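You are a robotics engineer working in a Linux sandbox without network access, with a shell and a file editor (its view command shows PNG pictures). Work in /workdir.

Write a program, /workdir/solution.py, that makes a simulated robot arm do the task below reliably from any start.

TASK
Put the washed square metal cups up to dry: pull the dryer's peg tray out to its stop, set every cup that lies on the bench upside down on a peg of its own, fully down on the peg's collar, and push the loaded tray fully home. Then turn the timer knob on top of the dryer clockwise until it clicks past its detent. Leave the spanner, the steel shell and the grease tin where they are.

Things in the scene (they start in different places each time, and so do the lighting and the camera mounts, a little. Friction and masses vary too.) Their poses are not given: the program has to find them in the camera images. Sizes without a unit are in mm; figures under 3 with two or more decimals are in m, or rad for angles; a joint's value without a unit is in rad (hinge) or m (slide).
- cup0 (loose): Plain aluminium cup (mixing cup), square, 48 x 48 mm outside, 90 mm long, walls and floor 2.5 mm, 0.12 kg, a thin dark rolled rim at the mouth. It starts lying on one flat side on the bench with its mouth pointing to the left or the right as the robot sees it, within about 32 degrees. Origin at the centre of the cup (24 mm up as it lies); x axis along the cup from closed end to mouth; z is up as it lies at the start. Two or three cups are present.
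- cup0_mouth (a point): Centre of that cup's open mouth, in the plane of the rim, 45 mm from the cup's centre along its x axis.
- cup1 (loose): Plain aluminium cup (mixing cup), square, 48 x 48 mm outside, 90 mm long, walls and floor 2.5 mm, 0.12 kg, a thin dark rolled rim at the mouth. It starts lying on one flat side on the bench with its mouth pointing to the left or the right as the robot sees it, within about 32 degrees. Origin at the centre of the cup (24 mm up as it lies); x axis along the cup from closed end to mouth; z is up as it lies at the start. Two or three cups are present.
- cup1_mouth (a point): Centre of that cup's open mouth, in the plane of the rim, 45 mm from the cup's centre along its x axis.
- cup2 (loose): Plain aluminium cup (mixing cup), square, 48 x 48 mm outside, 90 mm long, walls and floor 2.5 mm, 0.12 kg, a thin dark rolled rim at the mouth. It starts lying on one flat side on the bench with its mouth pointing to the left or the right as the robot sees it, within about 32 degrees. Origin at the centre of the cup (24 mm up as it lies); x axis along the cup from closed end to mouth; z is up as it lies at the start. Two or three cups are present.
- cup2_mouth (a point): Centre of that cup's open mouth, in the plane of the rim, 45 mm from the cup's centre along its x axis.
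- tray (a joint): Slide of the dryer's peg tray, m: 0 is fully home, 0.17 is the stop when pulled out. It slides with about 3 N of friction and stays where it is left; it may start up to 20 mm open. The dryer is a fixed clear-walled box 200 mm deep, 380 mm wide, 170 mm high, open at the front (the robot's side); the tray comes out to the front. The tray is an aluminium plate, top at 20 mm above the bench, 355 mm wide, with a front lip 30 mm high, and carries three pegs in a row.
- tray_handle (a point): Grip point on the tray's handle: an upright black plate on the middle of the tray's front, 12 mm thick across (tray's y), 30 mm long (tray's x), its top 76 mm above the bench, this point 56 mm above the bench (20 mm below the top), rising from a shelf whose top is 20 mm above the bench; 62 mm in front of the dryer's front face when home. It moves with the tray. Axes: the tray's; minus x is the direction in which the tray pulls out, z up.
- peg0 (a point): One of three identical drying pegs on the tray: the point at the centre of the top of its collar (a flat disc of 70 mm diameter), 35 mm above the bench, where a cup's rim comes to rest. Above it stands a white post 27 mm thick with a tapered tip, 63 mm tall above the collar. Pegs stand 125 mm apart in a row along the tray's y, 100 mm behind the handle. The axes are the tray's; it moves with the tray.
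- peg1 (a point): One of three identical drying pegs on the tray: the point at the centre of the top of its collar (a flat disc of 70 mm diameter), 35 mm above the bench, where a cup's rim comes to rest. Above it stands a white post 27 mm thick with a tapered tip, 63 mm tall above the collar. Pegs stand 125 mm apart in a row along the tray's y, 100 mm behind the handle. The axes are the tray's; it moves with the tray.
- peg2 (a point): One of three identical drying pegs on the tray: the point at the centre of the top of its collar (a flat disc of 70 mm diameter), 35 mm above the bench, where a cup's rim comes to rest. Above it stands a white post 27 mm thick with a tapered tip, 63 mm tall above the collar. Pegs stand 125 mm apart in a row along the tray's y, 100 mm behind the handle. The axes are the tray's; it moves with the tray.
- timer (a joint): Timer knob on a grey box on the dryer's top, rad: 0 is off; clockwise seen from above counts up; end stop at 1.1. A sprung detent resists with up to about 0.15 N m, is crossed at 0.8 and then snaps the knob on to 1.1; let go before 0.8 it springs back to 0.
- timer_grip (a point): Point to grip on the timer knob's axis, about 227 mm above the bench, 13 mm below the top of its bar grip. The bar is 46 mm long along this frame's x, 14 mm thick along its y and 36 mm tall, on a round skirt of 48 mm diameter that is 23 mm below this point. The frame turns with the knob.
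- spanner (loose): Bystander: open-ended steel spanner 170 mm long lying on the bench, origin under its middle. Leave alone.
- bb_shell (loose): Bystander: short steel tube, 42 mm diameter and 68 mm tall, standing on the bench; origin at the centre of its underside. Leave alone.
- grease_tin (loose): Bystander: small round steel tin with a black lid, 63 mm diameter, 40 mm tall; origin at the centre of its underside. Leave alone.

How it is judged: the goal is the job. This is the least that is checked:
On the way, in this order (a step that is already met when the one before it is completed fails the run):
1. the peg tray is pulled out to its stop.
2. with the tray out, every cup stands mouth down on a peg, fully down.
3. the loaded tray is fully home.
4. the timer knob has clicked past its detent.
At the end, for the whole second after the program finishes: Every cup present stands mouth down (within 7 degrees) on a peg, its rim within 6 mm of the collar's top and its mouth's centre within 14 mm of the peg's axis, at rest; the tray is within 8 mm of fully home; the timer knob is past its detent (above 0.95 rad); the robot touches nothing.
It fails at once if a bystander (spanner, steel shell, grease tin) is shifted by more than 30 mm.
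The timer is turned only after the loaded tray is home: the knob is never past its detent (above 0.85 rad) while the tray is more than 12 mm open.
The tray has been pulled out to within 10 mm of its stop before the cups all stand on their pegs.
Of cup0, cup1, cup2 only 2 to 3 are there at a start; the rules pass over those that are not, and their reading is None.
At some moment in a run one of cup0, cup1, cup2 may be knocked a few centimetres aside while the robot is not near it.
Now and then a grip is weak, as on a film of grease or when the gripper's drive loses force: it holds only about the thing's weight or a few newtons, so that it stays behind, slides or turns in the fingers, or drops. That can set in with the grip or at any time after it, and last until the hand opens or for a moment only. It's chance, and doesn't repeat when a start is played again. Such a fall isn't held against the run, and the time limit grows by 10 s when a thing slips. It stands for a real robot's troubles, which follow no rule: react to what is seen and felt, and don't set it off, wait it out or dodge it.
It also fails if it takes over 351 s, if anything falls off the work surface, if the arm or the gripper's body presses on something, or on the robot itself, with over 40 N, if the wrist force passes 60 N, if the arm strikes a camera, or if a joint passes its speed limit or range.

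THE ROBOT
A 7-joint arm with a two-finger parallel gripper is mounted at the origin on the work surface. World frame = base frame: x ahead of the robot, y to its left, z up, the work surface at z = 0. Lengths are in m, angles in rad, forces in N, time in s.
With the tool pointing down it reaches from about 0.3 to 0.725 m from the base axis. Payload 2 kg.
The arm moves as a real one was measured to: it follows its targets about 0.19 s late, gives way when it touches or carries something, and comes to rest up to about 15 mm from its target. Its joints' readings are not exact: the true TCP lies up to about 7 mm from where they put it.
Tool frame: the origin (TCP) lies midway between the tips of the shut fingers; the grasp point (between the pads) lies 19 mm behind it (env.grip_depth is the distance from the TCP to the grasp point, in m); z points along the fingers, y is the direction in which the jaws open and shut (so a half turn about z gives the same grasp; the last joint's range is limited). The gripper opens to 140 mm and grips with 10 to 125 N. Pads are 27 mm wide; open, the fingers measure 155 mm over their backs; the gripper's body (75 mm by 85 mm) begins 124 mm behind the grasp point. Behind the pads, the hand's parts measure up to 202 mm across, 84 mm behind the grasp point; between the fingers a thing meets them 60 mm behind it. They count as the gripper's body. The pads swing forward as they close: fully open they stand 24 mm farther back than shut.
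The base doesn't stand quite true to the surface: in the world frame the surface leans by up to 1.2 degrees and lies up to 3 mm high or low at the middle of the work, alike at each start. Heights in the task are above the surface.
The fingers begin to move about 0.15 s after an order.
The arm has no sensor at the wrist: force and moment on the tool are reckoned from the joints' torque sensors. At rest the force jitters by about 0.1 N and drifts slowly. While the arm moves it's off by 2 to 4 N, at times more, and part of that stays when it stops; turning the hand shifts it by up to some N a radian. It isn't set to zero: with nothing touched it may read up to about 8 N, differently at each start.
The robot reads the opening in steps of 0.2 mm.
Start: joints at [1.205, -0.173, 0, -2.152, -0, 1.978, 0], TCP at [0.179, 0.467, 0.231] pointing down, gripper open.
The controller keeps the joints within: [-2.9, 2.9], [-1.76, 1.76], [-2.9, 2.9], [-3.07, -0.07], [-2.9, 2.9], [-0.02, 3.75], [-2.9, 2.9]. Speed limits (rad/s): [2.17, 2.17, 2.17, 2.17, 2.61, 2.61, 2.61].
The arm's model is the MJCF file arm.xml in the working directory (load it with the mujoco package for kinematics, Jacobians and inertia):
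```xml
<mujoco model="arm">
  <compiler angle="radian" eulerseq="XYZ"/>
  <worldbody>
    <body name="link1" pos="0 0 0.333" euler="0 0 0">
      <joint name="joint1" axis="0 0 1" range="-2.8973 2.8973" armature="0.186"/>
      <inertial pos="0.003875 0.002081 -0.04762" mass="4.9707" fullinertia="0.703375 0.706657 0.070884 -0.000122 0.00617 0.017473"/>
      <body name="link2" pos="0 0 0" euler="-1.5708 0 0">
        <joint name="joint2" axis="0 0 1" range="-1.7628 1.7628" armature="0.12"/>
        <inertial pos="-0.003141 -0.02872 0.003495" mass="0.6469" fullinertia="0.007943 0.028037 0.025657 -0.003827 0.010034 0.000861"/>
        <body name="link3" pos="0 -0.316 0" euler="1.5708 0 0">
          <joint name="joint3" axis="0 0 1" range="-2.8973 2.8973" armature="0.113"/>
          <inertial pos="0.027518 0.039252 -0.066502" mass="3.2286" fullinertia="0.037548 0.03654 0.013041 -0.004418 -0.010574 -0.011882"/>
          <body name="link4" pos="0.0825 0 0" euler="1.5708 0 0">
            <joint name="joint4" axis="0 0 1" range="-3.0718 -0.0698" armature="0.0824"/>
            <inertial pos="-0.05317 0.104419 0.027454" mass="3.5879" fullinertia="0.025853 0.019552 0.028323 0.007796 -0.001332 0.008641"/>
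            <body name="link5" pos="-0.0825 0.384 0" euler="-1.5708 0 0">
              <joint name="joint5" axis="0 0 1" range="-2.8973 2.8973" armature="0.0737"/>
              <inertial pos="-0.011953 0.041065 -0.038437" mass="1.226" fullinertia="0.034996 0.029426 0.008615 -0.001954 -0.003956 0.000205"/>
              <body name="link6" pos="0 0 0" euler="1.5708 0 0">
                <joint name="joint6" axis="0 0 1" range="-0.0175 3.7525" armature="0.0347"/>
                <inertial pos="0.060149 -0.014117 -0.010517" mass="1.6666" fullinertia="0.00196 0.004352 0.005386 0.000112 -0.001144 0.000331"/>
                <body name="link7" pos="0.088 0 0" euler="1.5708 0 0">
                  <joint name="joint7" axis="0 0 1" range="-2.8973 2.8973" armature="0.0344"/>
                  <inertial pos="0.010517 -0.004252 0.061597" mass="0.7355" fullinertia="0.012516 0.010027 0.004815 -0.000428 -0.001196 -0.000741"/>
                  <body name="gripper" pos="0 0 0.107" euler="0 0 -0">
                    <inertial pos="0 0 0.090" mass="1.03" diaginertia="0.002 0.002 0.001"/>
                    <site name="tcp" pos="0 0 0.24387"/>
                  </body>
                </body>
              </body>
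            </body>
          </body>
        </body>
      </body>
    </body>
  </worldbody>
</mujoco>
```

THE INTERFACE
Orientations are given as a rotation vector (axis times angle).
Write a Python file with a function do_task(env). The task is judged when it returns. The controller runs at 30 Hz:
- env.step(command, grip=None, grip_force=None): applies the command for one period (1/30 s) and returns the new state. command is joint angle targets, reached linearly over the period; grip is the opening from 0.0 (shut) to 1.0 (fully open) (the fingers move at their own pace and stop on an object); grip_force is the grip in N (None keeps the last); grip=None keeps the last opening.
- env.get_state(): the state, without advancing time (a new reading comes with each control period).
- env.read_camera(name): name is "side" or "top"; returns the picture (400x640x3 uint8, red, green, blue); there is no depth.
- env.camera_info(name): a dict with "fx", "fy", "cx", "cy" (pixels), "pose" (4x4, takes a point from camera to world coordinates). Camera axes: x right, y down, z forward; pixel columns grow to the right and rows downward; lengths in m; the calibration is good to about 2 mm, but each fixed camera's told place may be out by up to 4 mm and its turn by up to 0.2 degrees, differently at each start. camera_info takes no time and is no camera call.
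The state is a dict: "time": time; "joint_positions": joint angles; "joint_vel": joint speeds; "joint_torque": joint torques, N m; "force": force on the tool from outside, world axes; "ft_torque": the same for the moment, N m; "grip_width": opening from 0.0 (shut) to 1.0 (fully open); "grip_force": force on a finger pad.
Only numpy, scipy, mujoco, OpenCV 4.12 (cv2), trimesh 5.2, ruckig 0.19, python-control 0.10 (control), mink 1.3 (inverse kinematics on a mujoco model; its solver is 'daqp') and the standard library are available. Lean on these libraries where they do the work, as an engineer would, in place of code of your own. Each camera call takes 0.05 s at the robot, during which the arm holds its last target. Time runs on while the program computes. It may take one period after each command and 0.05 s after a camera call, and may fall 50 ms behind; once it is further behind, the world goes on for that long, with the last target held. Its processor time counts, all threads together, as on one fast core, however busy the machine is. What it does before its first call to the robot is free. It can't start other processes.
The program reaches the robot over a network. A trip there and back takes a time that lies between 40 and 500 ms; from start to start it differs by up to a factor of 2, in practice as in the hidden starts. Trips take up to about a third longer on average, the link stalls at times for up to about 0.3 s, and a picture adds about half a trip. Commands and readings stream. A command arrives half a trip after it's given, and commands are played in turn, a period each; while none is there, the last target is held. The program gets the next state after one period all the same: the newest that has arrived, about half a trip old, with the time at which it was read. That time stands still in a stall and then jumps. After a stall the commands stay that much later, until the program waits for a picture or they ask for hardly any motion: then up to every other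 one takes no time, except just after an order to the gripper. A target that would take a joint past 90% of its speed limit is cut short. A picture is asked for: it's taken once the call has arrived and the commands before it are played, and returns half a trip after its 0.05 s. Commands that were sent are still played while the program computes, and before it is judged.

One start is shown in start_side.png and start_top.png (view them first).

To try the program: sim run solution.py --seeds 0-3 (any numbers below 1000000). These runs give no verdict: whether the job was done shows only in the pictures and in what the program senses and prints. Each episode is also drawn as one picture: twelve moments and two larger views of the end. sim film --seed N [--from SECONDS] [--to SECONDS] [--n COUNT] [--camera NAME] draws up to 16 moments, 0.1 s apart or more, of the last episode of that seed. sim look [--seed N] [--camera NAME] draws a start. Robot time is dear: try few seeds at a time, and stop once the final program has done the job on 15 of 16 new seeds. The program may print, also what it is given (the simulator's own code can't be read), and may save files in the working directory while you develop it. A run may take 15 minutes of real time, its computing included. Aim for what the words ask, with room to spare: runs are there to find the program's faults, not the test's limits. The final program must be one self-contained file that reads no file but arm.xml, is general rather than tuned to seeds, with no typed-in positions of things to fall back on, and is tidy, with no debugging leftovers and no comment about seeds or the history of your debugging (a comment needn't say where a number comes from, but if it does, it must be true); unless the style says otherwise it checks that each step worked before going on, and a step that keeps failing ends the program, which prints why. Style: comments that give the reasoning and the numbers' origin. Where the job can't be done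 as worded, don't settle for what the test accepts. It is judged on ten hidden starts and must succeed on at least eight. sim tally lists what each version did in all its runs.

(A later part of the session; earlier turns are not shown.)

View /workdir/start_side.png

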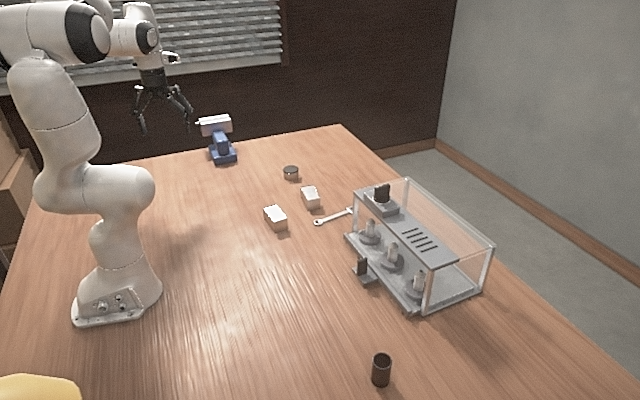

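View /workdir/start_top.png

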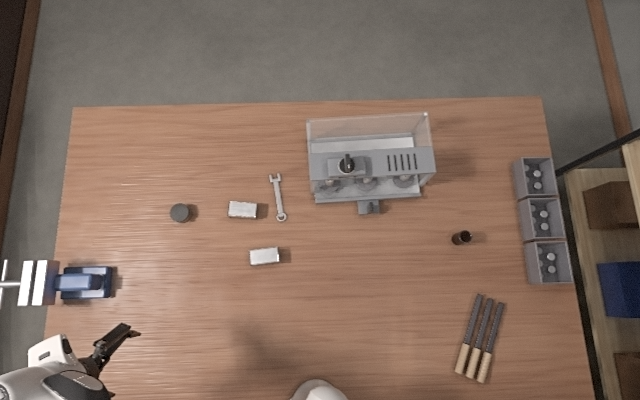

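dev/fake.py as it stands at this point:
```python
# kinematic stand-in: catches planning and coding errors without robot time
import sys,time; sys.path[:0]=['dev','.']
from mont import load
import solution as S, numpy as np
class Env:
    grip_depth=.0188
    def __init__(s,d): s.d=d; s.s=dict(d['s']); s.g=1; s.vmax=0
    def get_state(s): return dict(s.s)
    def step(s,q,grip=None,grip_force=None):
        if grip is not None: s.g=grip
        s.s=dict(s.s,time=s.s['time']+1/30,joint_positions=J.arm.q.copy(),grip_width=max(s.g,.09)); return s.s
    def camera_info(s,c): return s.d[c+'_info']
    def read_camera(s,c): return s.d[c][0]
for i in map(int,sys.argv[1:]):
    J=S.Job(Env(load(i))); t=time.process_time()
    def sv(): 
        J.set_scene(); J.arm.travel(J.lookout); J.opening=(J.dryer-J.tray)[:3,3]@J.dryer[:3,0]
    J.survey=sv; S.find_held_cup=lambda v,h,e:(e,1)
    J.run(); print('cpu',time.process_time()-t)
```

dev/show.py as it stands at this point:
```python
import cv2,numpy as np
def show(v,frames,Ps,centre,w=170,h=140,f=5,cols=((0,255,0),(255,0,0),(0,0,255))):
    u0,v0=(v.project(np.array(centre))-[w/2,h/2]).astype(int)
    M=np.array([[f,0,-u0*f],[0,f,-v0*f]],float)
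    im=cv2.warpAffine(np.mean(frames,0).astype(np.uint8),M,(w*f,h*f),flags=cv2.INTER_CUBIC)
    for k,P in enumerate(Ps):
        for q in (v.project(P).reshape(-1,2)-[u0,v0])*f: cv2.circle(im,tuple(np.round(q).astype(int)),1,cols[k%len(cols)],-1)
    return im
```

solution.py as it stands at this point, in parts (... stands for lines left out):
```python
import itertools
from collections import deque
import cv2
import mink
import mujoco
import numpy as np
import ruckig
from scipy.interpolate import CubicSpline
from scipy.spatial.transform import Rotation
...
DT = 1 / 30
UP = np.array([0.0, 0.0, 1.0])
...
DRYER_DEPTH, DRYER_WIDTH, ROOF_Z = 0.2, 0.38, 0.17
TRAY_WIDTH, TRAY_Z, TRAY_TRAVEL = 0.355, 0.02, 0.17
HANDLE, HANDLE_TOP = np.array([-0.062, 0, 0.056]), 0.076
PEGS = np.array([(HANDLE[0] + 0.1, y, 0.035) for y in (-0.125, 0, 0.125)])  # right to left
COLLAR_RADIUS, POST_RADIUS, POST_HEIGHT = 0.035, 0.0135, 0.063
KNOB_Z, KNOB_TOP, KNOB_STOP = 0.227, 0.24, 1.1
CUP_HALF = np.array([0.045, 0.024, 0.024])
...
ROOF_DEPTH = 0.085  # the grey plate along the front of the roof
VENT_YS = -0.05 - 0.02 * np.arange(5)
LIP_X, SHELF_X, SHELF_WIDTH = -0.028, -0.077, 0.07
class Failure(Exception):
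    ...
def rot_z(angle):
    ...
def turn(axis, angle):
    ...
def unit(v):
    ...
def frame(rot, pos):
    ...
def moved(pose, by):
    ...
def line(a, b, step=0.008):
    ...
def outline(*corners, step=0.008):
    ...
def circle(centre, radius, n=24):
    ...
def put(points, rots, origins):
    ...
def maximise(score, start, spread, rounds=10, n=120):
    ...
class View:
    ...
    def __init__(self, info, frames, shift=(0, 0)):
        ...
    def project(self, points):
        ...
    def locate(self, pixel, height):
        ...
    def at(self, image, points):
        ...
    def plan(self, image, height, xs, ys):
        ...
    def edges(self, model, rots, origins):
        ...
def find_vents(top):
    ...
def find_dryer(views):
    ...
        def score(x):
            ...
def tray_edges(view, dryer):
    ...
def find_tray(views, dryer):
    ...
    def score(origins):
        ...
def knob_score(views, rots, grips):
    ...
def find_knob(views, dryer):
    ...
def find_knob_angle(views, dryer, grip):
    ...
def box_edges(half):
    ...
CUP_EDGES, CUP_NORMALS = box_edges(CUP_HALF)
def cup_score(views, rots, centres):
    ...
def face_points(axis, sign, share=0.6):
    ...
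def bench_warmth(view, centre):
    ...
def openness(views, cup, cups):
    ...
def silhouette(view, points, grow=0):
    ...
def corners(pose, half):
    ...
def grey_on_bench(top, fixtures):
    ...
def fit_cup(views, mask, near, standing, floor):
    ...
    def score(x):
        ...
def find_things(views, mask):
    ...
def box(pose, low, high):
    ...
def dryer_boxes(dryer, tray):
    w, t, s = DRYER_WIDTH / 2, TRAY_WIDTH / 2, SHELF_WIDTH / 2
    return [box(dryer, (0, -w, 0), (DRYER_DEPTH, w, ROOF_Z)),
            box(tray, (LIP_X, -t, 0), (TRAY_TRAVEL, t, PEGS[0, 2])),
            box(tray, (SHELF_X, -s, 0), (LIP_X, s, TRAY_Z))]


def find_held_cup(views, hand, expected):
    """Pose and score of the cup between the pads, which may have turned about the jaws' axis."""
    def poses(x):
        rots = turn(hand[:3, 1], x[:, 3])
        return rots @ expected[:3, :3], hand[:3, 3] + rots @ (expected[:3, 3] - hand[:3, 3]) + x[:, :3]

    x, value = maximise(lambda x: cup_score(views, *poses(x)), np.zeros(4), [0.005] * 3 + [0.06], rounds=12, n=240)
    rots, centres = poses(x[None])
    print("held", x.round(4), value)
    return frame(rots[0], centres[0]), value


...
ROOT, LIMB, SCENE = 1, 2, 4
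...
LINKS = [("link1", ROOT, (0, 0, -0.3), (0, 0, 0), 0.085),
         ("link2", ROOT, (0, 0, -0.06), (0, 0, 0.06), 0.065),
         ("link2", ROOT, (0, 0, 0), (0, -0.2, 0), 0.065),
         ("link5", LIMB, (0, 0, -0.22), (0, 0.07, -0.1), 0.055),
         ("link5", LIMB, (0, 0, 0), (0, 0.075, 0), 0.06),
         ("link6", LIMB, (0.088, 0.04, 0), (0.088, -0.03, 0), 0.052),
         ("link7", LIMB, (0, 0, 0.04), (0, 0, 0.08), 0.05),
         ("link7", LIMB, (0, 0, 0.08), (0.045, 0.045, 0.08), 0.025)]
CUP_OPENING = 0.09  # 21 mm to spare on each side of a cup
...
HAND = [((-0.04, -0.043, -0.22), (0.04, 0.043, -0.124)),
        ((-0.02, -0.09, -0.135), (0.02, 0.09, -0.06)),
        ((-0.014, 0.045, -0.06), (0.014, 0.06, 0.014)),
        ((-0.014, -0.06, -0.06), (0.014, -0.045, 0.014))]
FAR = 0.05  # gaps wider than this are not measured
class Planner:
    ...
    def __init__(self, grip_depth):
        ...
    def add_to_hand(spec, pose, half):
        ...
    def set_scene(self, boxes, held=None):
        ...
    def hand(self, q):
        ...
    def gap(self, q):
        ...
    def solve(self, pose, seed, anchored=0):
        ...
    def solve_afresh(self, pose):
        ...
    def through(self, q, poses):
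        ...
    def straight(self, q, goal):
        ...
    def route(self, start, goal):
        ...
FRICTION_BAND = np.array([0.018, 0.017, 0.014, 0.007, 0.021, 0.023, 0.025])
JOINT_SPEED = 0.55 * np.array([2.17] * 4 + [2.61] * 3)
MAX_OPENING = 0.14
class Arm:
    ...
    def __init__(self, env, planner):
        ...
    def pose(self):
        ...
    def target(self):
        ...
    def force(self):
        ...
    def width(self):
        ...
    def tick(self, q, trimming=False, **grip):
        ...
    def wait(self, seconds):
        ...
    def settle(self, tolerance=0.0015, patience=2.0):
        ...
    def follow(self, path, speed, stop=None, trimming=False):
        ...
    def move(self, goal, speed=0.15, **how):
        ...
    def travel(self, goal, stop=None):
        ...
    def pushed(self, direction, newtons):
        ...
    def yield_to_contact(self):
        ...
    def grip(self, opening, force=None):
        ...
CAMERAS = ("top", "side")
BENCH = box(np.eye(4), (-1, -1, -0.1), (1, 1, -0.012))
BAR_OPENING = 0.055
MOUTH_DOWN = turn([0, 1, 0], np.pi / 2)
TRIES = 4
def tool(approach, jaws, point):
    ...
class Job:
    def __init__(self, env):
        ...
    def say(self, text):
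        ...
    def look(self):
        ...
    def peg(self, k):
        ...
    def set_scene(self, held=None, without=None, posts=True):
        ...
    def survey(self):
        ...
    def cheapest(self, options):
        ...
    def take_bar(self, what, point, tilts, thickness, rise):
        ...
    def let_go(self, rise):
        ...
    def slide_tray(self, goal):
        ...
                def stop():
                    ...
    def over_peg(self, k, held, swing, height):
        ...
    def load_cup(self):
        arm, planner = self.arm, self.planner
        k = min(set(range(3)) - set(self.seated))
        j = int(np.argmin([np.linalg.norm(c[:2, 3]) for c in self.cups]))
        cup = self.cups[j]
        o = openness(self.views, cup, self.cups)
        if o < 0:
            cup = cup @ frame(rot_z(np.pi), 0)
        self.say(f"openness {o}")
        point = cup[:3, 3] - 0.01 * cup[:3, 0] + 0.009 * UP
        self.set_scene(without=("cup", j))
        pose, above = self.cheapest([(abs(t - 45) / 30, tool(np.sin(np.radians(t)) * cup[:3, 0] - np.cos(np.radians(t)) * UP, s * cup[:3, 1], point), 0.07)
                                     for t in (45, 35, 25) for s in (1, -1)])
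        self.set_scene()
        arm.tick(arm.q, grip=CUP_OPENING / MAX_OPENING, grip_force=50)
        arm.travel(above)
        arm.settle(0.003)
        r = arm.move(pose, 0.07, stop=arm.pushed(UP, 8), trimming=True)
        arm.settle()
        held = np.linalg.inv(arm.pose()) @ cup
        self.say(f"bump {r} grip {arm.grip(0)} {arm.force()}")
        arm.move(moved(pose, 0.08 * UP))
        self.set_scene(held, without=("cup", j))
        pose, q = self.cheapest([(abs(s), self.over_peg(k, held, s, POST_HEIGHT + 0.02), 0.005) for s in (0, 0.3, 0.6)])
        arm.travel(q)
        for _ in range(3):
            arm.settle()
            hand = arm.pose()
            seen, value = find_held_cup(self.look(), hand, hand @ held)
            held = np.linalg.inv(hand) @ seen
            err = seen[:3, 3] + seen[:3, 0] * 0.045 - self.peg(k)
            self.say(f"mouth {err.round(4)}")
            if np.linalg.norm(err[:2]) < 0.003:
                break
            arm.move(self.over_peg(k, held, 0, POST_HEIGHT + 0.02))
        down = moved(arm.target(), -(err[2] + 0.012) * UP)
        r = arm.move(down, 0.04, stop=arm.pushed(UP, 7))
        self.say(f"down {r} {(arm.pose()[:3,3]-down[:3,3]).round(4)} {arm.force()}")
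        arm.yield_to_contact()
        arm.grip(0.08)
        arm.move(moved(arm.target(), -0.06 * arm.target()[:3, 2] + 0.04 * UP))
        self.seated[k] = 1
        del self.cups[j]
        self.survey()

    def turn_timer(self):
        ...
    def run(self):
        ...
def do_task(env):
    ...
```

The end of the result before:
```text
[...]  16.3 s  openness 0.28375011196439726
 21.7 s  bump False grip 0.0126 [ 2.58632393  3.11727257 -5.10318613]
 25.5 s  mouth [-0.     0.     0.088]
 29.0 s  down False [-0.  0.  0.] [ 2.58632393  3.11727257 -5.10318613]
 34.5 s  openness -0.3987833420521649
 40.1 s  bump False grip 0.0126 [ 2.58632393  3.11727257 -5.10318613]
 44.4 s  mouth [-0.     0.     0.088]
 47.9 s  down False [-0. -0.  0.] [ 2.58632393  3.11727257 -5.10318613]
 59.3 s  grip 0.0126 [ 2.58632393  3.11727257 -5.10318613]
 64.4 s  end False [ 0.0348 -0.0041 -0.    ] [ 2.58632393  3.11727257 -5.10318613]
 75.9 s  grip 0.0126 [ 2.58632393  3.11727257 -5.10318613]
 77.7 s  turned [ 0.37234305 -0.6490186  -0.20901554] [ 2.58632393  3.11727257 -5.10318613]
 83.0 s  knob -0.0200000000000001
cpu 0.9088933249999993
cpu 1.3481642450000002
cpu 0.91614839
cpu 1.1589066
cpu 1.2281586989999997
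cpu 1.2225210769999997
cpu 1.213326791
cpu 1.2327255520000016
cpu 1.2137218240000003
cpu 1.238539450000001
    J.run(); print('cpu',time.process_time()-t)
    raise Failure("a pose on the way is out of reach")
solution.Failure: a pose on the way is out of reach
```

```bash
cd /workdir; python dev/fake.py 11 2>&1 | tail -22; sim run dev/logged.py --seeds 3
```

```text
  0.0 s  tray 0.0053 cups [array([0.463, 0.31 , 0.027]), array([0.599, 0.252, 0.027]), array([0.429, 0.166, 0.023])]
  6.2 s  grip 0.0126 [ 3.29967961  4.19572963 -1.15762216]
Traceback (most recent call last):
  File "/workdir/dev/fake.py", line 19, in <module>
    J.run(); print('cpu',time.process_time()-t)
    ~~~~~^^
  File "/workdir/solution.py", line 864, in run
    self.slide_tray(TRAY_TRAVEL)
    ~~~~~~~~~~~~~~~^^^^^^^^^^^^^
  File "/workdir/solution.py", line 788, in slide_tray
    r = arm.move(moved(end, 0.035 * way), 0.03, stop=stop)
  File "/workdir/solution.py", line 635, in move
    return self.follow(self.planner.straight(self.q, goal), speed, **how)
           ~~~~~~~~~~~^^^^^^^^^^^^^^^^^^^^^^^^^^^^^^^^^^^^^^^^^^^^^^^^^^^
  File "/workdir/solution.py", line 611, in follow
    raise Failure("a pose on the way is out of reach")
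solution.Failure: a pose on the way is out of reach
seed 3: ran (140.03 s, 3.15 s of it while the program computed)
  peaks (forces smoothed over 0.04 s; joint_speed as a share of its limit): {'wrist_N': 21.31, 'joint_speed': 0.57}
  printed:
    tag 86482
      0.0 s  tray 0.0003 cups [array([0.444, 0.152, 0.024]), array([0.427, 0.33 , 0.026]), array([0.616, 0.267, 0.026])]
     11.7 s  grip 0.010518999999999997 [-0.38652354 -2.15351301  3.64007925]
     15.6 s  end True [ 0.0019  0.0014 -0.0019] [ 14.14596611   2.36594857 -11.73889996]
     21.4 s  tray 0.1682 cups [array([0.444, 0.152, 0.024]), array([0.427, 0.329, 0.026]), array([0.616, 0.267, 0.026])]
     21.4 s  openness -0.7045405643956015
     29.9 s  bump False grip 0.047099999999999996 [ 0.49710902  0.72044761 -2.91365337]
    held [-0.0014  0.0062 -0.01   -0.0774] 0.4569903179975484
     35.4 s  mouth [0.0019 0.0102 0.0751]
    held [ 0.0015  0.0016 -0.0021 -0.0208] 0.4980578151805585
     38.7 s  mouth [0.0002 0.0018 0.081 ]
     43.0 s  down False [-0.004  -0.0102  0.0113] [-2.36051312  0.30089419  6.63709951]
     49.0 s  tray 0.1681 cups [array([0.427, 0.329, 0.026]), array([0.616, 0.267, 0.026])]
     49.0 s  openness 0.6544086493200416
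     56.6 s  bump False grip 0.046786 [ 0.38319075 -3.40014446 -0.3054227 ]
    held [-0.0007  0.0045 -0.0057 -0.0008] 0.4649910942396011
     61.8 s  mouth [0.0032 0.0063 0.0822]
    held [ 0.0006 -0.001   0.0004 -0.035 ] 0.4680640745774529
     65.3 s  mouth [ 0.0005 -0.0002  0.085 ]
     69.8 s  down False [-0.0045 -0.0023  0.0146] [-0.40482648 -1.35373514  3.63317674]
     75.5 s  tray 0.1682 cups [array([0.616, 0.267, 0.026])]
     75.5 s  openness 0.7417690784358476
     83.5 s  bump False grip 0.046786 [-0.1550453  -2.0467944  -0.94897231]
    held [ 0.0001  0.0057 -0.005   0.0231] 0.47970161692353813
     88.3 s  mouth [-0.0025  0.004   0.079 ]
    held [-0.0005 -0.0023 -0.0007  0.0034] 0.4829002544981207
     92.0 s  mouth [-0.0042 -0.002   0.0803]
    held [-0.001  -0.0032 -0.0005  0.0015] 0.4739217865547074
     94.8 s  mouth [-0.0009 -0.002   0.0826]
     97.2 s  down True [-0.0063 -0.0137  0.0642] [-2.00385566 -0.45519676  7.36162022]
    102.6 s  tray 0.1675 cups []
    110.2 s  grip 0.010362 [-0.78968842 -2.33807387  5.22712617]
    115.3 s  end False [ 0.001  -0.001   0.0023] [-13.50321527  -1.34333473   7.87486547]
    121.3 s  tray -0.0032 cups []
    130.2 s  grip 0.012088999999999999 [ 1.76832958 -1.98967719  2.39867461]
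    131.9 s  turned [-1.17915519  0.54579983 -0.11688177] [-0.30321874 -7.01092088  3.78933203]
    137.4 s  tray -0.0030 cups []
    137.4 s  knob 0.9999999999999993
seed 3 drawn, picture: /workdir/pics/film_22_3.png
1 run
```

View /workdir/pics/film_22_3.png

```bash
cd /workdir; cat > dev/rv.py <<'E'
import sys,pickle; sys.path[:0]=['dev','.']
from solution import *; from show import show
import solution as S
np.set_printoptions(suppress=True,precision=3,linewidth=200)
def loadrun(tag): return pickle.load(open(f'/workdir/data/run_{tag}.pkl','rb'))
def views(d,n):
    sh=d['calls'][0][4][1]; fr=[[p[1] for p in d['pics'][n-4:n] if p[0]==c] for c in CAMERAS]
    return [View(d['info'][c],f,s) for c,f,s in zip(CAMERAS,fr,sh)],fr
def pts(u): return put(CUP_EDGES[:,:3],u[:3,:3],u[None,:3,3])
def grid(ims,n):
    ims=ims+[0*ims[0]]*(-len(ims)%n)
    cv2.imwrite('/workdir/pics/z.png',np.vstack([np.hstack(ims[i:i+n]) for i in range(0,len(ims),n)])[...,::-1])
def trace(d,t0,t1,every=3):
    P=Planner(.0188)
    for u,k,s,q in d['log'][::every]:
        if t0<s['time']<t1:
            h=P.hand(s['joint_positions']);g=P.hand(q)
            print('%.2f'%s['time'],(h[:3,3]*1e3).round(1),((h-g)[:3,3]*1e3).round(1),(Rotation.from_matrix(h[:3,:3]@g[:3,:3].T).as_rotvec()*57.3).round(1),s['force'].round(1),s['ft_torque'].round(2),round(s['grip_width']*140,1),round(s['grip_force'],1))
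if __name__=='__main__':
    d=loadrun(sys.argv[1])
    if len(sys.argv)>2: trace(d,float(sys.argv[2]),float(sys.argv[3]),int(sys.argv[4]) if len(sys.argv)>4 else 3); sys.exit()
    ims=[]
    for name,n,a,k,r in d['calls']:
        if name=='find_held_cup':
            V,fr=views(d,n); ims.append(np.hstack([show(v,f,[pts(r[0])],r[0][:3,3]-[0,0,.03],w=75,h=85,f=4) for v,f in zip(V,fr)]))
    grid(ims,3)
E
python dev/rv.py 86482;  python dev/rv.py 86482 38.5 45;  python dev/rv.py 86482 94.5 99
```

View /workdir/pics/z.png

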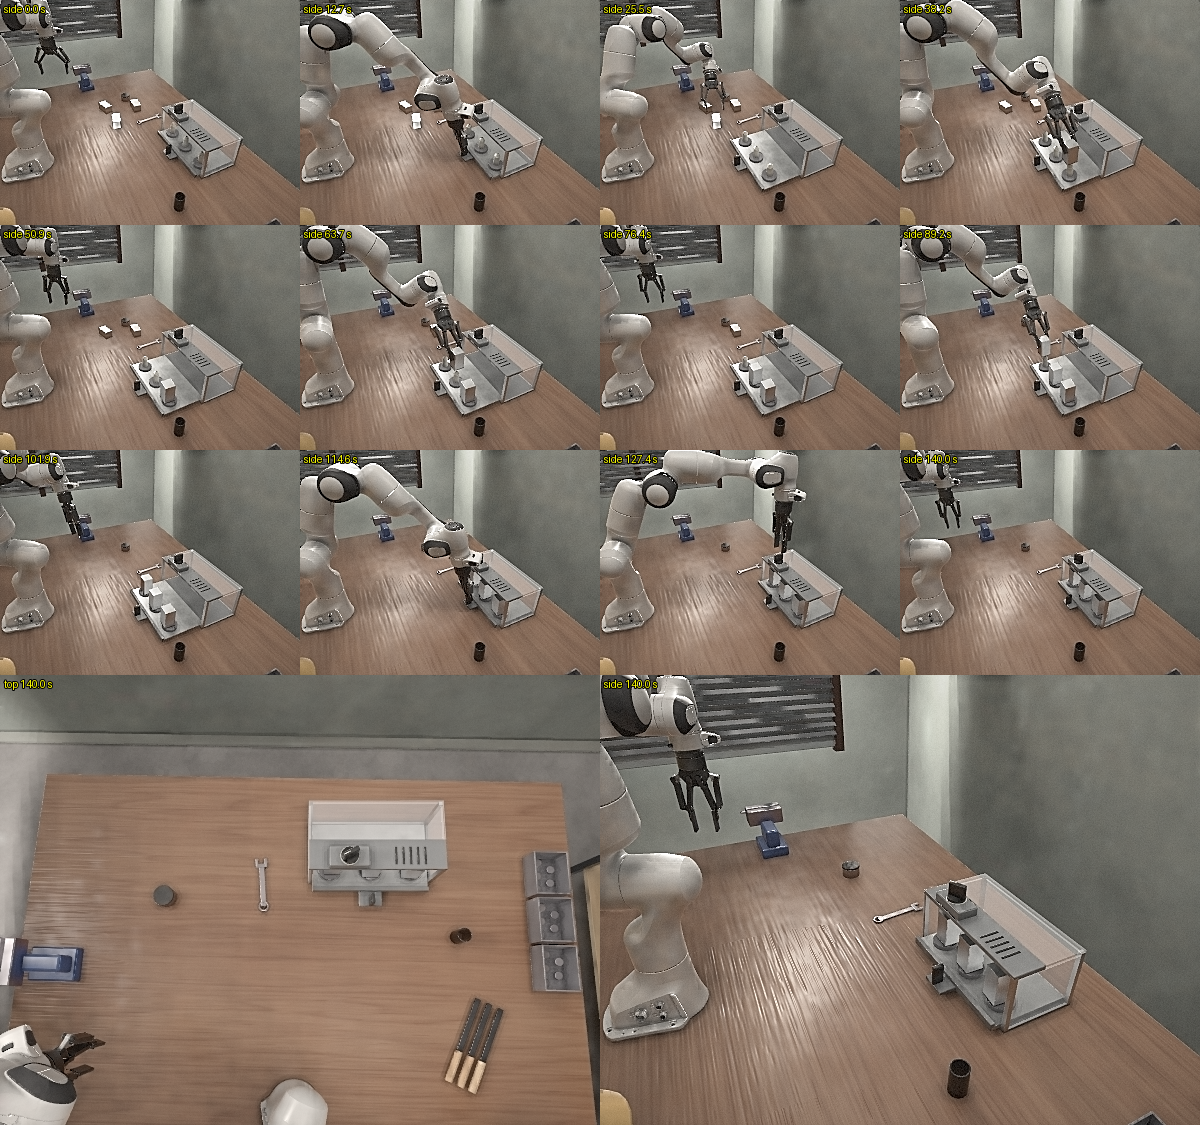

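```text
38.58 [ 520.7 -347.3  181.7] [-1.6 -1.1  0.6] [-0.3  0.2 -0.3] [-0.1 -2.7  0.7] [1.98 0.1  0.01] 46.8 57.0
38.67 [ 521.2 -347.1  181.3] [-1.1 -0.9  0.2] [-0.2  0.1 -0.2] [ 0.4 -2.6  1.6] [1.9  0.11 0.05] 46.8 57.0
39.78 [ 522.3 -346.4  180.6] [-0.  -0.2 -0.4] [-0.  -0.  -0.1] [-0.4 -1.8  1.6] [ 1.9   0.13 -0.03] 46.8 57.0
39.88 [ 522.3 -346.4  180.6] [-0.  -0.2  0.3] [-0.  -0.  -0.1] [-0.7 -1.8  1.7] [ 1.9   0.13 -0.04] 46.8 57.0
39.98 [ 522.3 -346.3  180.6] [ 0.  -0.1  2.2] [ 0.  -0.1 -0.1] [-0.5 -2.2  1.5] [ 1.9   0.14 -0.04] 46.8 57.0
40.08 [ 522.7 -346.   180.3] [0.4 0.1 5.1] [ 0.1 -0.1  0. ] [-0.1 -1.6  0.4] [1.97 0.13 0.01] 46.8 57.0
40.18 [ 524.6 -344.8  179. ] [2.3 1.3 7.6] [ 0.3 -0.4  0.3] [-1.6 -3.4  0.2] [ 1.96  0.18 -0.1 ] 46.8 57.0
40.28 [ 527.7 -343.   176.3] [5.4 3.2 8.9] [ 0.8 -0.8  0.8] [-2.  -2.6  1.1] [ 1.95  0.14 -0.08] 46.8 57.0
40.37 [ 528.3 -342.7  173.4] [6.  3.4 9.9] [ 1.  -0.9  0.9] [-0.5 -2.8  1.4] [1.9  0.16 0.02] 46.8 57.0
40.48 [ 526.1 -344.5  168. ] [3.8 1.7 8.6] [ 1.1 -0.9  0.8] [ 1.3 -2.8  0.9] [1.92 0.14 0.14] 46.8 57.0
40.58 [ 523.2 -347.1  162.8] [ 0.9 -0.9  7.4] [ 1.2 -0.8  0.5] [ 1.9 -0.8  0.2] [1.98 0.13 0.16] 46.8 57.0
40.67 [ 520.6 -349.6  158.1] [-1.7 -3.4  6.7] [ 1.2 -0.7  0.2] [-0.2 -1.5  0.7] [1.95 0.16 0.01] 46.8 57.0
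40.78 [ 517.8 -352.4  153. ] [-4.5 -6.3  5.6] [ 1.2 -0.5 -0.1] [-0.8 -1.7  0.9] [ 1.92  0.15 -0.05] 46.8 57.0
40.88 [ 516.1 -354.3  149.1] [-6.2 -8.1  5.7] [ 1.2 -0.5 -0.3] [ 0.3 -1.8  1.7] [1.85 0.14 0.03] 46.8 57.0
40.98 [ 515.  -355.4  144.6] [-7.3 -9.3  5.2] [ 1.2 -0.5 -0.4] [ 0.7 -3.5  1.4] [1.85 0.12 0.08] 46.8 57.0
41.09 [ 514.7 -355.5  140.3] [-7.6 -9.4  4.9] [ 1.2 -0.5 -0.5] [-0.2 -1.   1.5] [1.89 0.12 0.01] 46.8 57.0
41.18 [ 514.6 -355.4  136.8] [-7.7 -9.3  5.4] [ 1.3 -0.5 -0.5] [ 0.7 -2.2 -0.3] [2.01 0.09 0.08] 46.8 57.0
41.27 [ 514.5 -355.4  133.6] [-7.8 -9.2  6.2] [ 1.3 -0.5 -0.5] [-0.2 -2.2  0.7] [1.93 0.11 0.01] 46.8 57.0
41.39 [ 514.4 -355.3  129.4] [-7.9 -9.1  6. ] [ 1.3 -0.5 -0.5] [ 1.6 -1.9  1.1] [1.9  0.1  0.13] 46.8 57.0
41.48 [ 514.4 -355.3  126.5] [-7.9 -9.2  7.1] [ 1.3 -0.6 -0.5] [-0.5 -2.2  1.1] [ 1.9   0.13 -0.01] 46.8 57.0
41.58 [ 514.5 -355.3  123.7] [-7.8 -9.2  8.3] [ 1.3 -0.6 -0.5] [ 1.4 -1.3  1.1] [1.92 0.1  0.12] 46.8 57.0
41.68 [ 514.6 -355.2  120.2] [-7.7 -9.   8.8] [ 1.3 -0.7 -0.5] [-1.5 -2.6  1.9] [ 1.84  0.16 -0.08] 46.8 57.0
41.78 [ 514.8 -355.   116.9] [-7.5 -8.8  9.4] [ 1.3 -0.8 -0.5] [-0.7 -2.7  1.4] [ 1.86  0.14 -0.02] 46.8 57.0
41.88 [ 514.9 -354.7  113.5] [-7.4 -8.5 10.1] [ 1.3 -0.9 -0.5] [-0.7 -2.9  2.1] [ 1.81  0.14 -0.03] 46.8 57.0
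41.98 [ 514.9 -354.4  109.9] [-7.5 -8.2 10.5] [ 1.4 -0.9 -0.5] [-0.6 -2.9  2.2] [ 1.8   0.15 -0.02] 46.8 57.0
42.08 [ 514.7 -354.   105.9] [-7.6 -7.8 10.5] [ 1.4 -0.9 -0.4] [ 0.7 -4.1 -0.2] [1.95 0.11 0.1 ] 46.8 57.0
42.19 [ 514.5 -353.4  101.5] [-7.8 -7.3  9.5] [ 1.4 -0.9 -0.4] [-1.5 -3.7  1.3] [ 1.85  0.16 -0.07] 46.8 57.0
42.29 [ 515.3 -354.    99.8] [-7.  -7.8 10.3] [ 1.2 -0.9 -0.2] [ 0.2 -1.8  2.1] [1.56 0.14 0.03] 46.8 57.1
42.39 [ 516.2 -354.7   99.6] [-6.1 -8.5 11.2] [ 1.  -1.  -0.2] [-0.2  0.9  4.3] [ 0.96  0.34 -0.14] 46.8 57.2
42.48 [ 516.8 -355.3   99.5] [-5.5 -9.1 11.4] [ 0.8 -1.1 -0.1] [-1.4  0.8  5.3] [ 0.71  0.43 -0.27] 46.8 57.4
42.59 [ 517.6 -355.8   99.4] [-4.7 -9.6 11.3] [ 0.7 -1.1  0. ] [-1.1  1.2  6.6] [ 0.48  0.48 -0.25] 46.8 57.5
42.68 [ 518.  -356.2   99.3] [ -4.3 -10.   11.3] [ 0.6 -1.1  0.1] [-2.5  1.3  7.2] [ 0.4   0.54 -0.39] 46.8 57.5
42.79 [ 518.3 -356.3   99.4] [ -4.  -10.2  11.3] [ 0.5 -1.1  0.2] [-2.2  0.6  7.2] [ 0.39  0.54 -0.37] 46.8 57.5
42.88 [ 518.3 -356.4   99.3] [ -4.  -10.2  11.2] [ 0.5 -1.1  0.2] [-2.2  0.4  6.7] [ 0.41  0.56 -0.37] 46.8 57.5
42.98 [ 518.4 -356.4   99.3] [ -3.9 -10.2  11.3] [ 0.5 -1.1  0.2] [-2.3  0.3  6.6] [ 0.42  0.57 -0.38] 46.8 57.5
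43.08 [ 518.4 -356.4   99.3] [ -3.9 -10.2  11.3] [ 0.5 -1.1  0.2] [-2.3  0.4  6.7] [ 0.42  0.56 -0.39] 46.8 57.5
43.17 [ 518.4 -356.4   99.4] [ -3.9 -10.2  11.3] [ 0.5 -1.1  0.2] [-2.4  0.2  6.7] [ 0.42  0.57 -0.39] 46.8 57.5
43.28 [ 518.3 -356.3   99.3] [ -4.  -10.2  11.2] [ 0.5 -1.1  0.2] [-2.4  0.4  6.9] [ 0.41  0.57 -0.39] 46.8 57.5
43.38 [ 518.4 -356.3   99.3] [ -3.9 -10.1  11.2] [ 0.5 -1.1  0.2] [-2.4  0.4  6.8] [ 0.42  0.57 -0.39] 46.8 57.5
43.48 [ 518.4 -356.3   99.4] [-3.5 -9.  10.1] [ 0.5 -1.   0.1] [-2.4  0.4  6.8] [ 0.42  0.58 -0.39] 46.8 57.5
43.57 [ 518.5 -356.    99.2] [-2.3 -6.   6.8] [ 0.3 -0.7  0.1] [-3.2 -1.   8.5] [-0.11  0.61 -0.47] 46.8 57.6
43.67 [ 519.6 -354.8   99.3] [-0.1 -1.4  3.3] [-0.3  0.   0.2] [-2.6 -4.4  5.2] [ 0.13  0.54 -0.33] 46.8 57.4
43.77 [ 520.6 -354.    99.4] [1.9 1.7 0.8] [-0.4  0.3  0.3] [-2.  -0.5  3.5] [ 1.21  0.07 -0.04] 46.8 57.3
43.87 [ 519.4 -355.7   99.4] [1.  0.6 0.1] [-0.5  0.4  0.1] [-0.1 -0.3  3.3] [1.33 0.07 0.08] 46.8 57.2
43.98 [ 517.6 -358.9   99.6] [-0.8 -2.6  0.2] [-0.4  0.4 -0.2] [-0.9  4.   2.7] [ 2.64  0.42 -0.1 ] 46.8 57.5
44.09 [ 517.9 -358.9   99.6] [-0.5 -2.6  0.2] [-0.2  0.2 -0.1] [-1.7  3.2  2.7] [ 2.23  0.45 -0.22] 46.8 57.5
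44.17 [ 517.9 -358.9   99.6] [-0.4 -2.6  0.2] [-0.1  0.2 -0. ] [-1.8  3.5  3.2] [ 2.22  0.5  -0.25] 46.8 57.5
44.28 [ 518.1 -358.5   99.5] [-0.3 -2.2  0.2] [-0.1  0.2  0. ] [-0.5 -0.9  2.3] [ 1.37  0.19 -0.05] 46.8 57.2
44.39 [ 518.1 -358.5   99.5] [-0.3 -2.2  0.2] [-0.1  0.2  0. ] [-0.6 -0.7  2.6] [ 1.35  0.2  -0.05] 46.8 57.2
44.49 [ 518.1 -358.5   99.5] [-0.3 -2.2  0.2] [-0.1  0.2  0. ] [-1.  -1.   2.6] [ 1.33  0.2  -0.07] 46.8 57.2
44.58 [ 518.  -358.5   99.4] [-0.3 -2.1  0. ] [-0.1  0.2  0. ] [-0.8 -0.1  0.7] [ 1.84  0.1  -0.02] 54.6 0.0
44.67 [ 518.1 -358.5   99.4] [-0.3 -2.2  0. ] [-0.1  0.2  0. ] [-0.7 -0.3  0.8] [ 1.7   0.13 -0.05] 77.4 0.0
44.77 [ 518.1 -358.4   99.4] [-0.3 -2.1  0. ] [-0.1  0.2  0. ] [-0.4 -0.5  0.9] [ 1.69  0.12 -0.02] 80.1 0.0
44.88 [ 518.1 -358.5   99.4] [-0.3 -2.1  0. ] [-0.1  0.2  0. ] [-1.  -0.6  0.7] [ 1.69  0.14 -0.06] 80.1 0.0
44.98 [ 518.1 -358.4   99.3] [-0.3 -2.3 -0.3] [-0.1  0.2  0. ] [-1.  -0.5  0.9] [ 1.67  0.14 -0.06] 80.1 0.0
94.53 [519.6 -87.6 177.3] [1.1 5.2 0.7] [-0.1 -0.1  0.6] [ 1.2 -0.1  0. ] [1.82 0.1  0.11] 46.8 52.5
94.62 [519.2 -89.  177.1] [0.7 3.8 0.4] [-0.1 -0.   0.4] [1.  0.2 1.4] [1.73 0.11 0.09] 46.8 52.5
94.73 [518.8 -90.6 176.8] [0.3 2.3 0.2] [-0.1 -0.   0.2] [ 0.2 -0.2 -0.4] [1.86 0.11 0.03] 46.8 52.5
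95.92 [517.9 -94.3 176.5] [-0.5 -1.4 -0.1] [-0.1  0.  -0.3] [ 1.  -0.4  0.6] [1.81 0.08 0.09] 46.8 52.5
96.03 [517.9 -94.3 176.5] [-0.5 -1.4  0.1] [-0.   0.  -0.3] [ 1.  -0.3  0.5] [1.81 0.08 0.08] 46.8 52.5
96.14 [517.9 -94.3 176.5] [-0.6 -1.4  1.1] [-0.1  0.  -0.3] [ 0.9 -0.4  0.5] [1.8  0.08 0.09] 46.8 52.5
96.22 [517.9 -94.3 176.4] [-0.5 -1.4  3.4] [-0.1  0.  -0.3] [ 1.1 -0.5  0.9] [1.77 0.08 0.09] 46.8 52.5
96.33 [517.6 -94.3 175.5] [-0.8 -1.4  5.9] [-0.1 -0.1 -0.4] [ 0.3 -2.   1.5] [1.7  0.08 0.06] 46.8 52.5
96.43 [516.3 -94.8 171.7] [-2.1 -1.9  6.1] [-0.2 -0.2 -1. ] [-0.3 -1.9  2. ] [1.66 0.08 0.01] 46.8 52.5
96.54 [513.7 -96.4 164.2] [-4.8 -3.5  2.6] [-0.5  0.2 -1.7] [ 0.5 -0.4  1.8] [1.77 0.06 0.04] 46.8 52.5
96.64 [511.5 -99.4 157.8] [-6.9 -6.5  0.1] [-0.8  0.5 -2.2] [ 0.3 -0.5  1. ] [1.8  0.04 0.04] 46.8 52.5
96.72 [ 510.8 -102.3  153.6] [-7.7 -9.4 -0.1] [-0.9  0.7 -2.5] [ 0.  -1.4  1.2] [1.75 0.03 0.01] 46.8 52.5
96.83 [ 510.7 -105.2  149.3] [ -7.7 -12.3  -0.4] [-1.   0.7 -2.8] [ 0.7 -1.6  2.1] [1.66 0.01 0.08] 46.8 52.5
96.94 [ 511.5 -106.4  146.5] [ -6.9 -13.5   0.8] [-1.1  0.6 -2.8] [-0.6 -2.   6.8] [ 1.04  0.18 -0.07] 46.8 52.8
97.03 [ 511.9 -106.5  146.3] [ -6.6 -13.6   4.7] [-1.1  0.5 -2.8] [-1.4 -0.5  6.9] [ 1.21  0.38 -0.25] 46.8 52.9
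97.12 [ 512.  -106.5  146.2] [ -6.5 -13.6   8.6] [-1.1  0.5 -2.9] [-2.3 -0.6  7.2] [ 1.09  0.52 -0.36] 46.8 53.0
97.24 [ 512.4 -106.6  146.1] [ -6.1 -13.7   9.8] [-1.2  0.4 -2.9] [-3.5  1.3 10.4] [ 0.79  0.77 -0.57] 46.8 53.2
97.33 [ 512.6 -106.5  145.9] [ -5.8 -13.6   9.6] [-1.3  0.3 -2.8] [-4.7  1.2 11. ] [ 0.55  0.9  -0.71] 46.9 53.3
97.43 [ 513.1 -106.4  145.9] [ -5.4 -13.5   9.6] [-1.5  0.2 -2.8] [-5.2  2.3 12.8] [ 0.3  1.  -0.8] 46.9 53.5
97.53 [ 513.4 -106.3  145.9] [ -5.  -13.3   9.6] [-1.5  0.2 -2.7] [-4.9  2.5 13.6] [ 0.24  0.99 -0.78] 46.9 53.5
97.63 [ 513.5 -106.3  145.9] [ -4.4 -12.    8.7] [-1.4  0.1 -2.4] [-4.9  2.7 14.1] [ 0.24  1.   -0.79] 46.9 53.5
97.73 [ 513.9 -106.1  145.9] [-2.8 -8.3  6.2] [-1.   0.  -1.7] [-4.8  0.5 14.1] [-0.16  1.   -0.79] 46.9 53.5
97.83 [ 514.1 -106.2  145.9] [-1.  -4.3  3.2] [-0.6 -0.  -0.8] [-2.9  1.9 12. ] [ 0.21  0.72 -0.52] 46.9 53.5
97.93 [ 514.1 -106.5  146. ] [ 0.3 -1.3  0.9] [-0.2 -0.1 -0.1] [-2.2  3.6 11. ] [ 1.03  0.75 -0.5 ] 46.9 53.4
98.03 [ 513.9 -106.7  146.1] [ 0.6 -0.4  0.2] [-0.1 -0.1  0. ] [-0.8  3.7 11.2] [ 1.17  0.34 -0.19] 46.9 53.5
98.13 [ 513.4 -107.   146.1] [ 0.2 -0.6  0.2] [ 0.1 -0.3 -0.4] [0.7 4.1 8.3] [1.78 0.01 0.07] 46.8 53.4
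98.23 [ 513.  -107.3  146. ] [-0.2 -0.9  0.1] [ 0.3 -0.5 -0.9] [1.  4.9 6.6] [ 2.13 -0.06  0.09] 46.8 53.4
98.33 [ 513.  -107.2  146.1] [-0.2 -0.9  0.2] [ 0.5 -0.6 -1.1] [-0.1  3.8  5.4] [ 2.38  0.14 -0.08] 46.8 53.4
98.43 [ 513.4 -105.9  146.1] [0.1 0.5 0.2] [ 0.5 -0.6 -0.9] [-0.  -1.9  3.6] [0.93 0.01 0.03] 46.8 52.8
98.54 [ 513.4 -105.9  146.1] [0.1 0.5 0.2] [ 0.5 -0.6 -0.9] [ 0.2 -2.1  3.4] [ 1.1  -0.02  0.06] 46.8 52.8
98.63 [ 513.4 -105.9  146.1] [0.1 0.5 0.2] [ 0.5 -0.6 -0.9] [ 0.4 -2.   2.9] [ 1.1  -0.01  0.06] 46.8 52.8
98.73 [ 513.3 -105.9  146. ] [0.  0.5 0.1] [ 0.5 -0.5 -0.9] [-0.  -1.5  0.7] [ 1.69 -0.02  0.03] 54.8 0.0
98.83 [ 512.6 -106.1  145.3] [-0.6  0.3 -0.6] [ 0.4 -0.4 -0.9] [ 0.  -1.8  0.6] [1.57 0.01 0.03] 78.7 0.0
98.94 [ 512.3 -106.1  144.8] [-1.   0.3 -1.1] [ 0.4 -0.4 -0.9] [ 0.  -2.8  1.4] [1.47 0.05 0.02] 80.1 0.0
```

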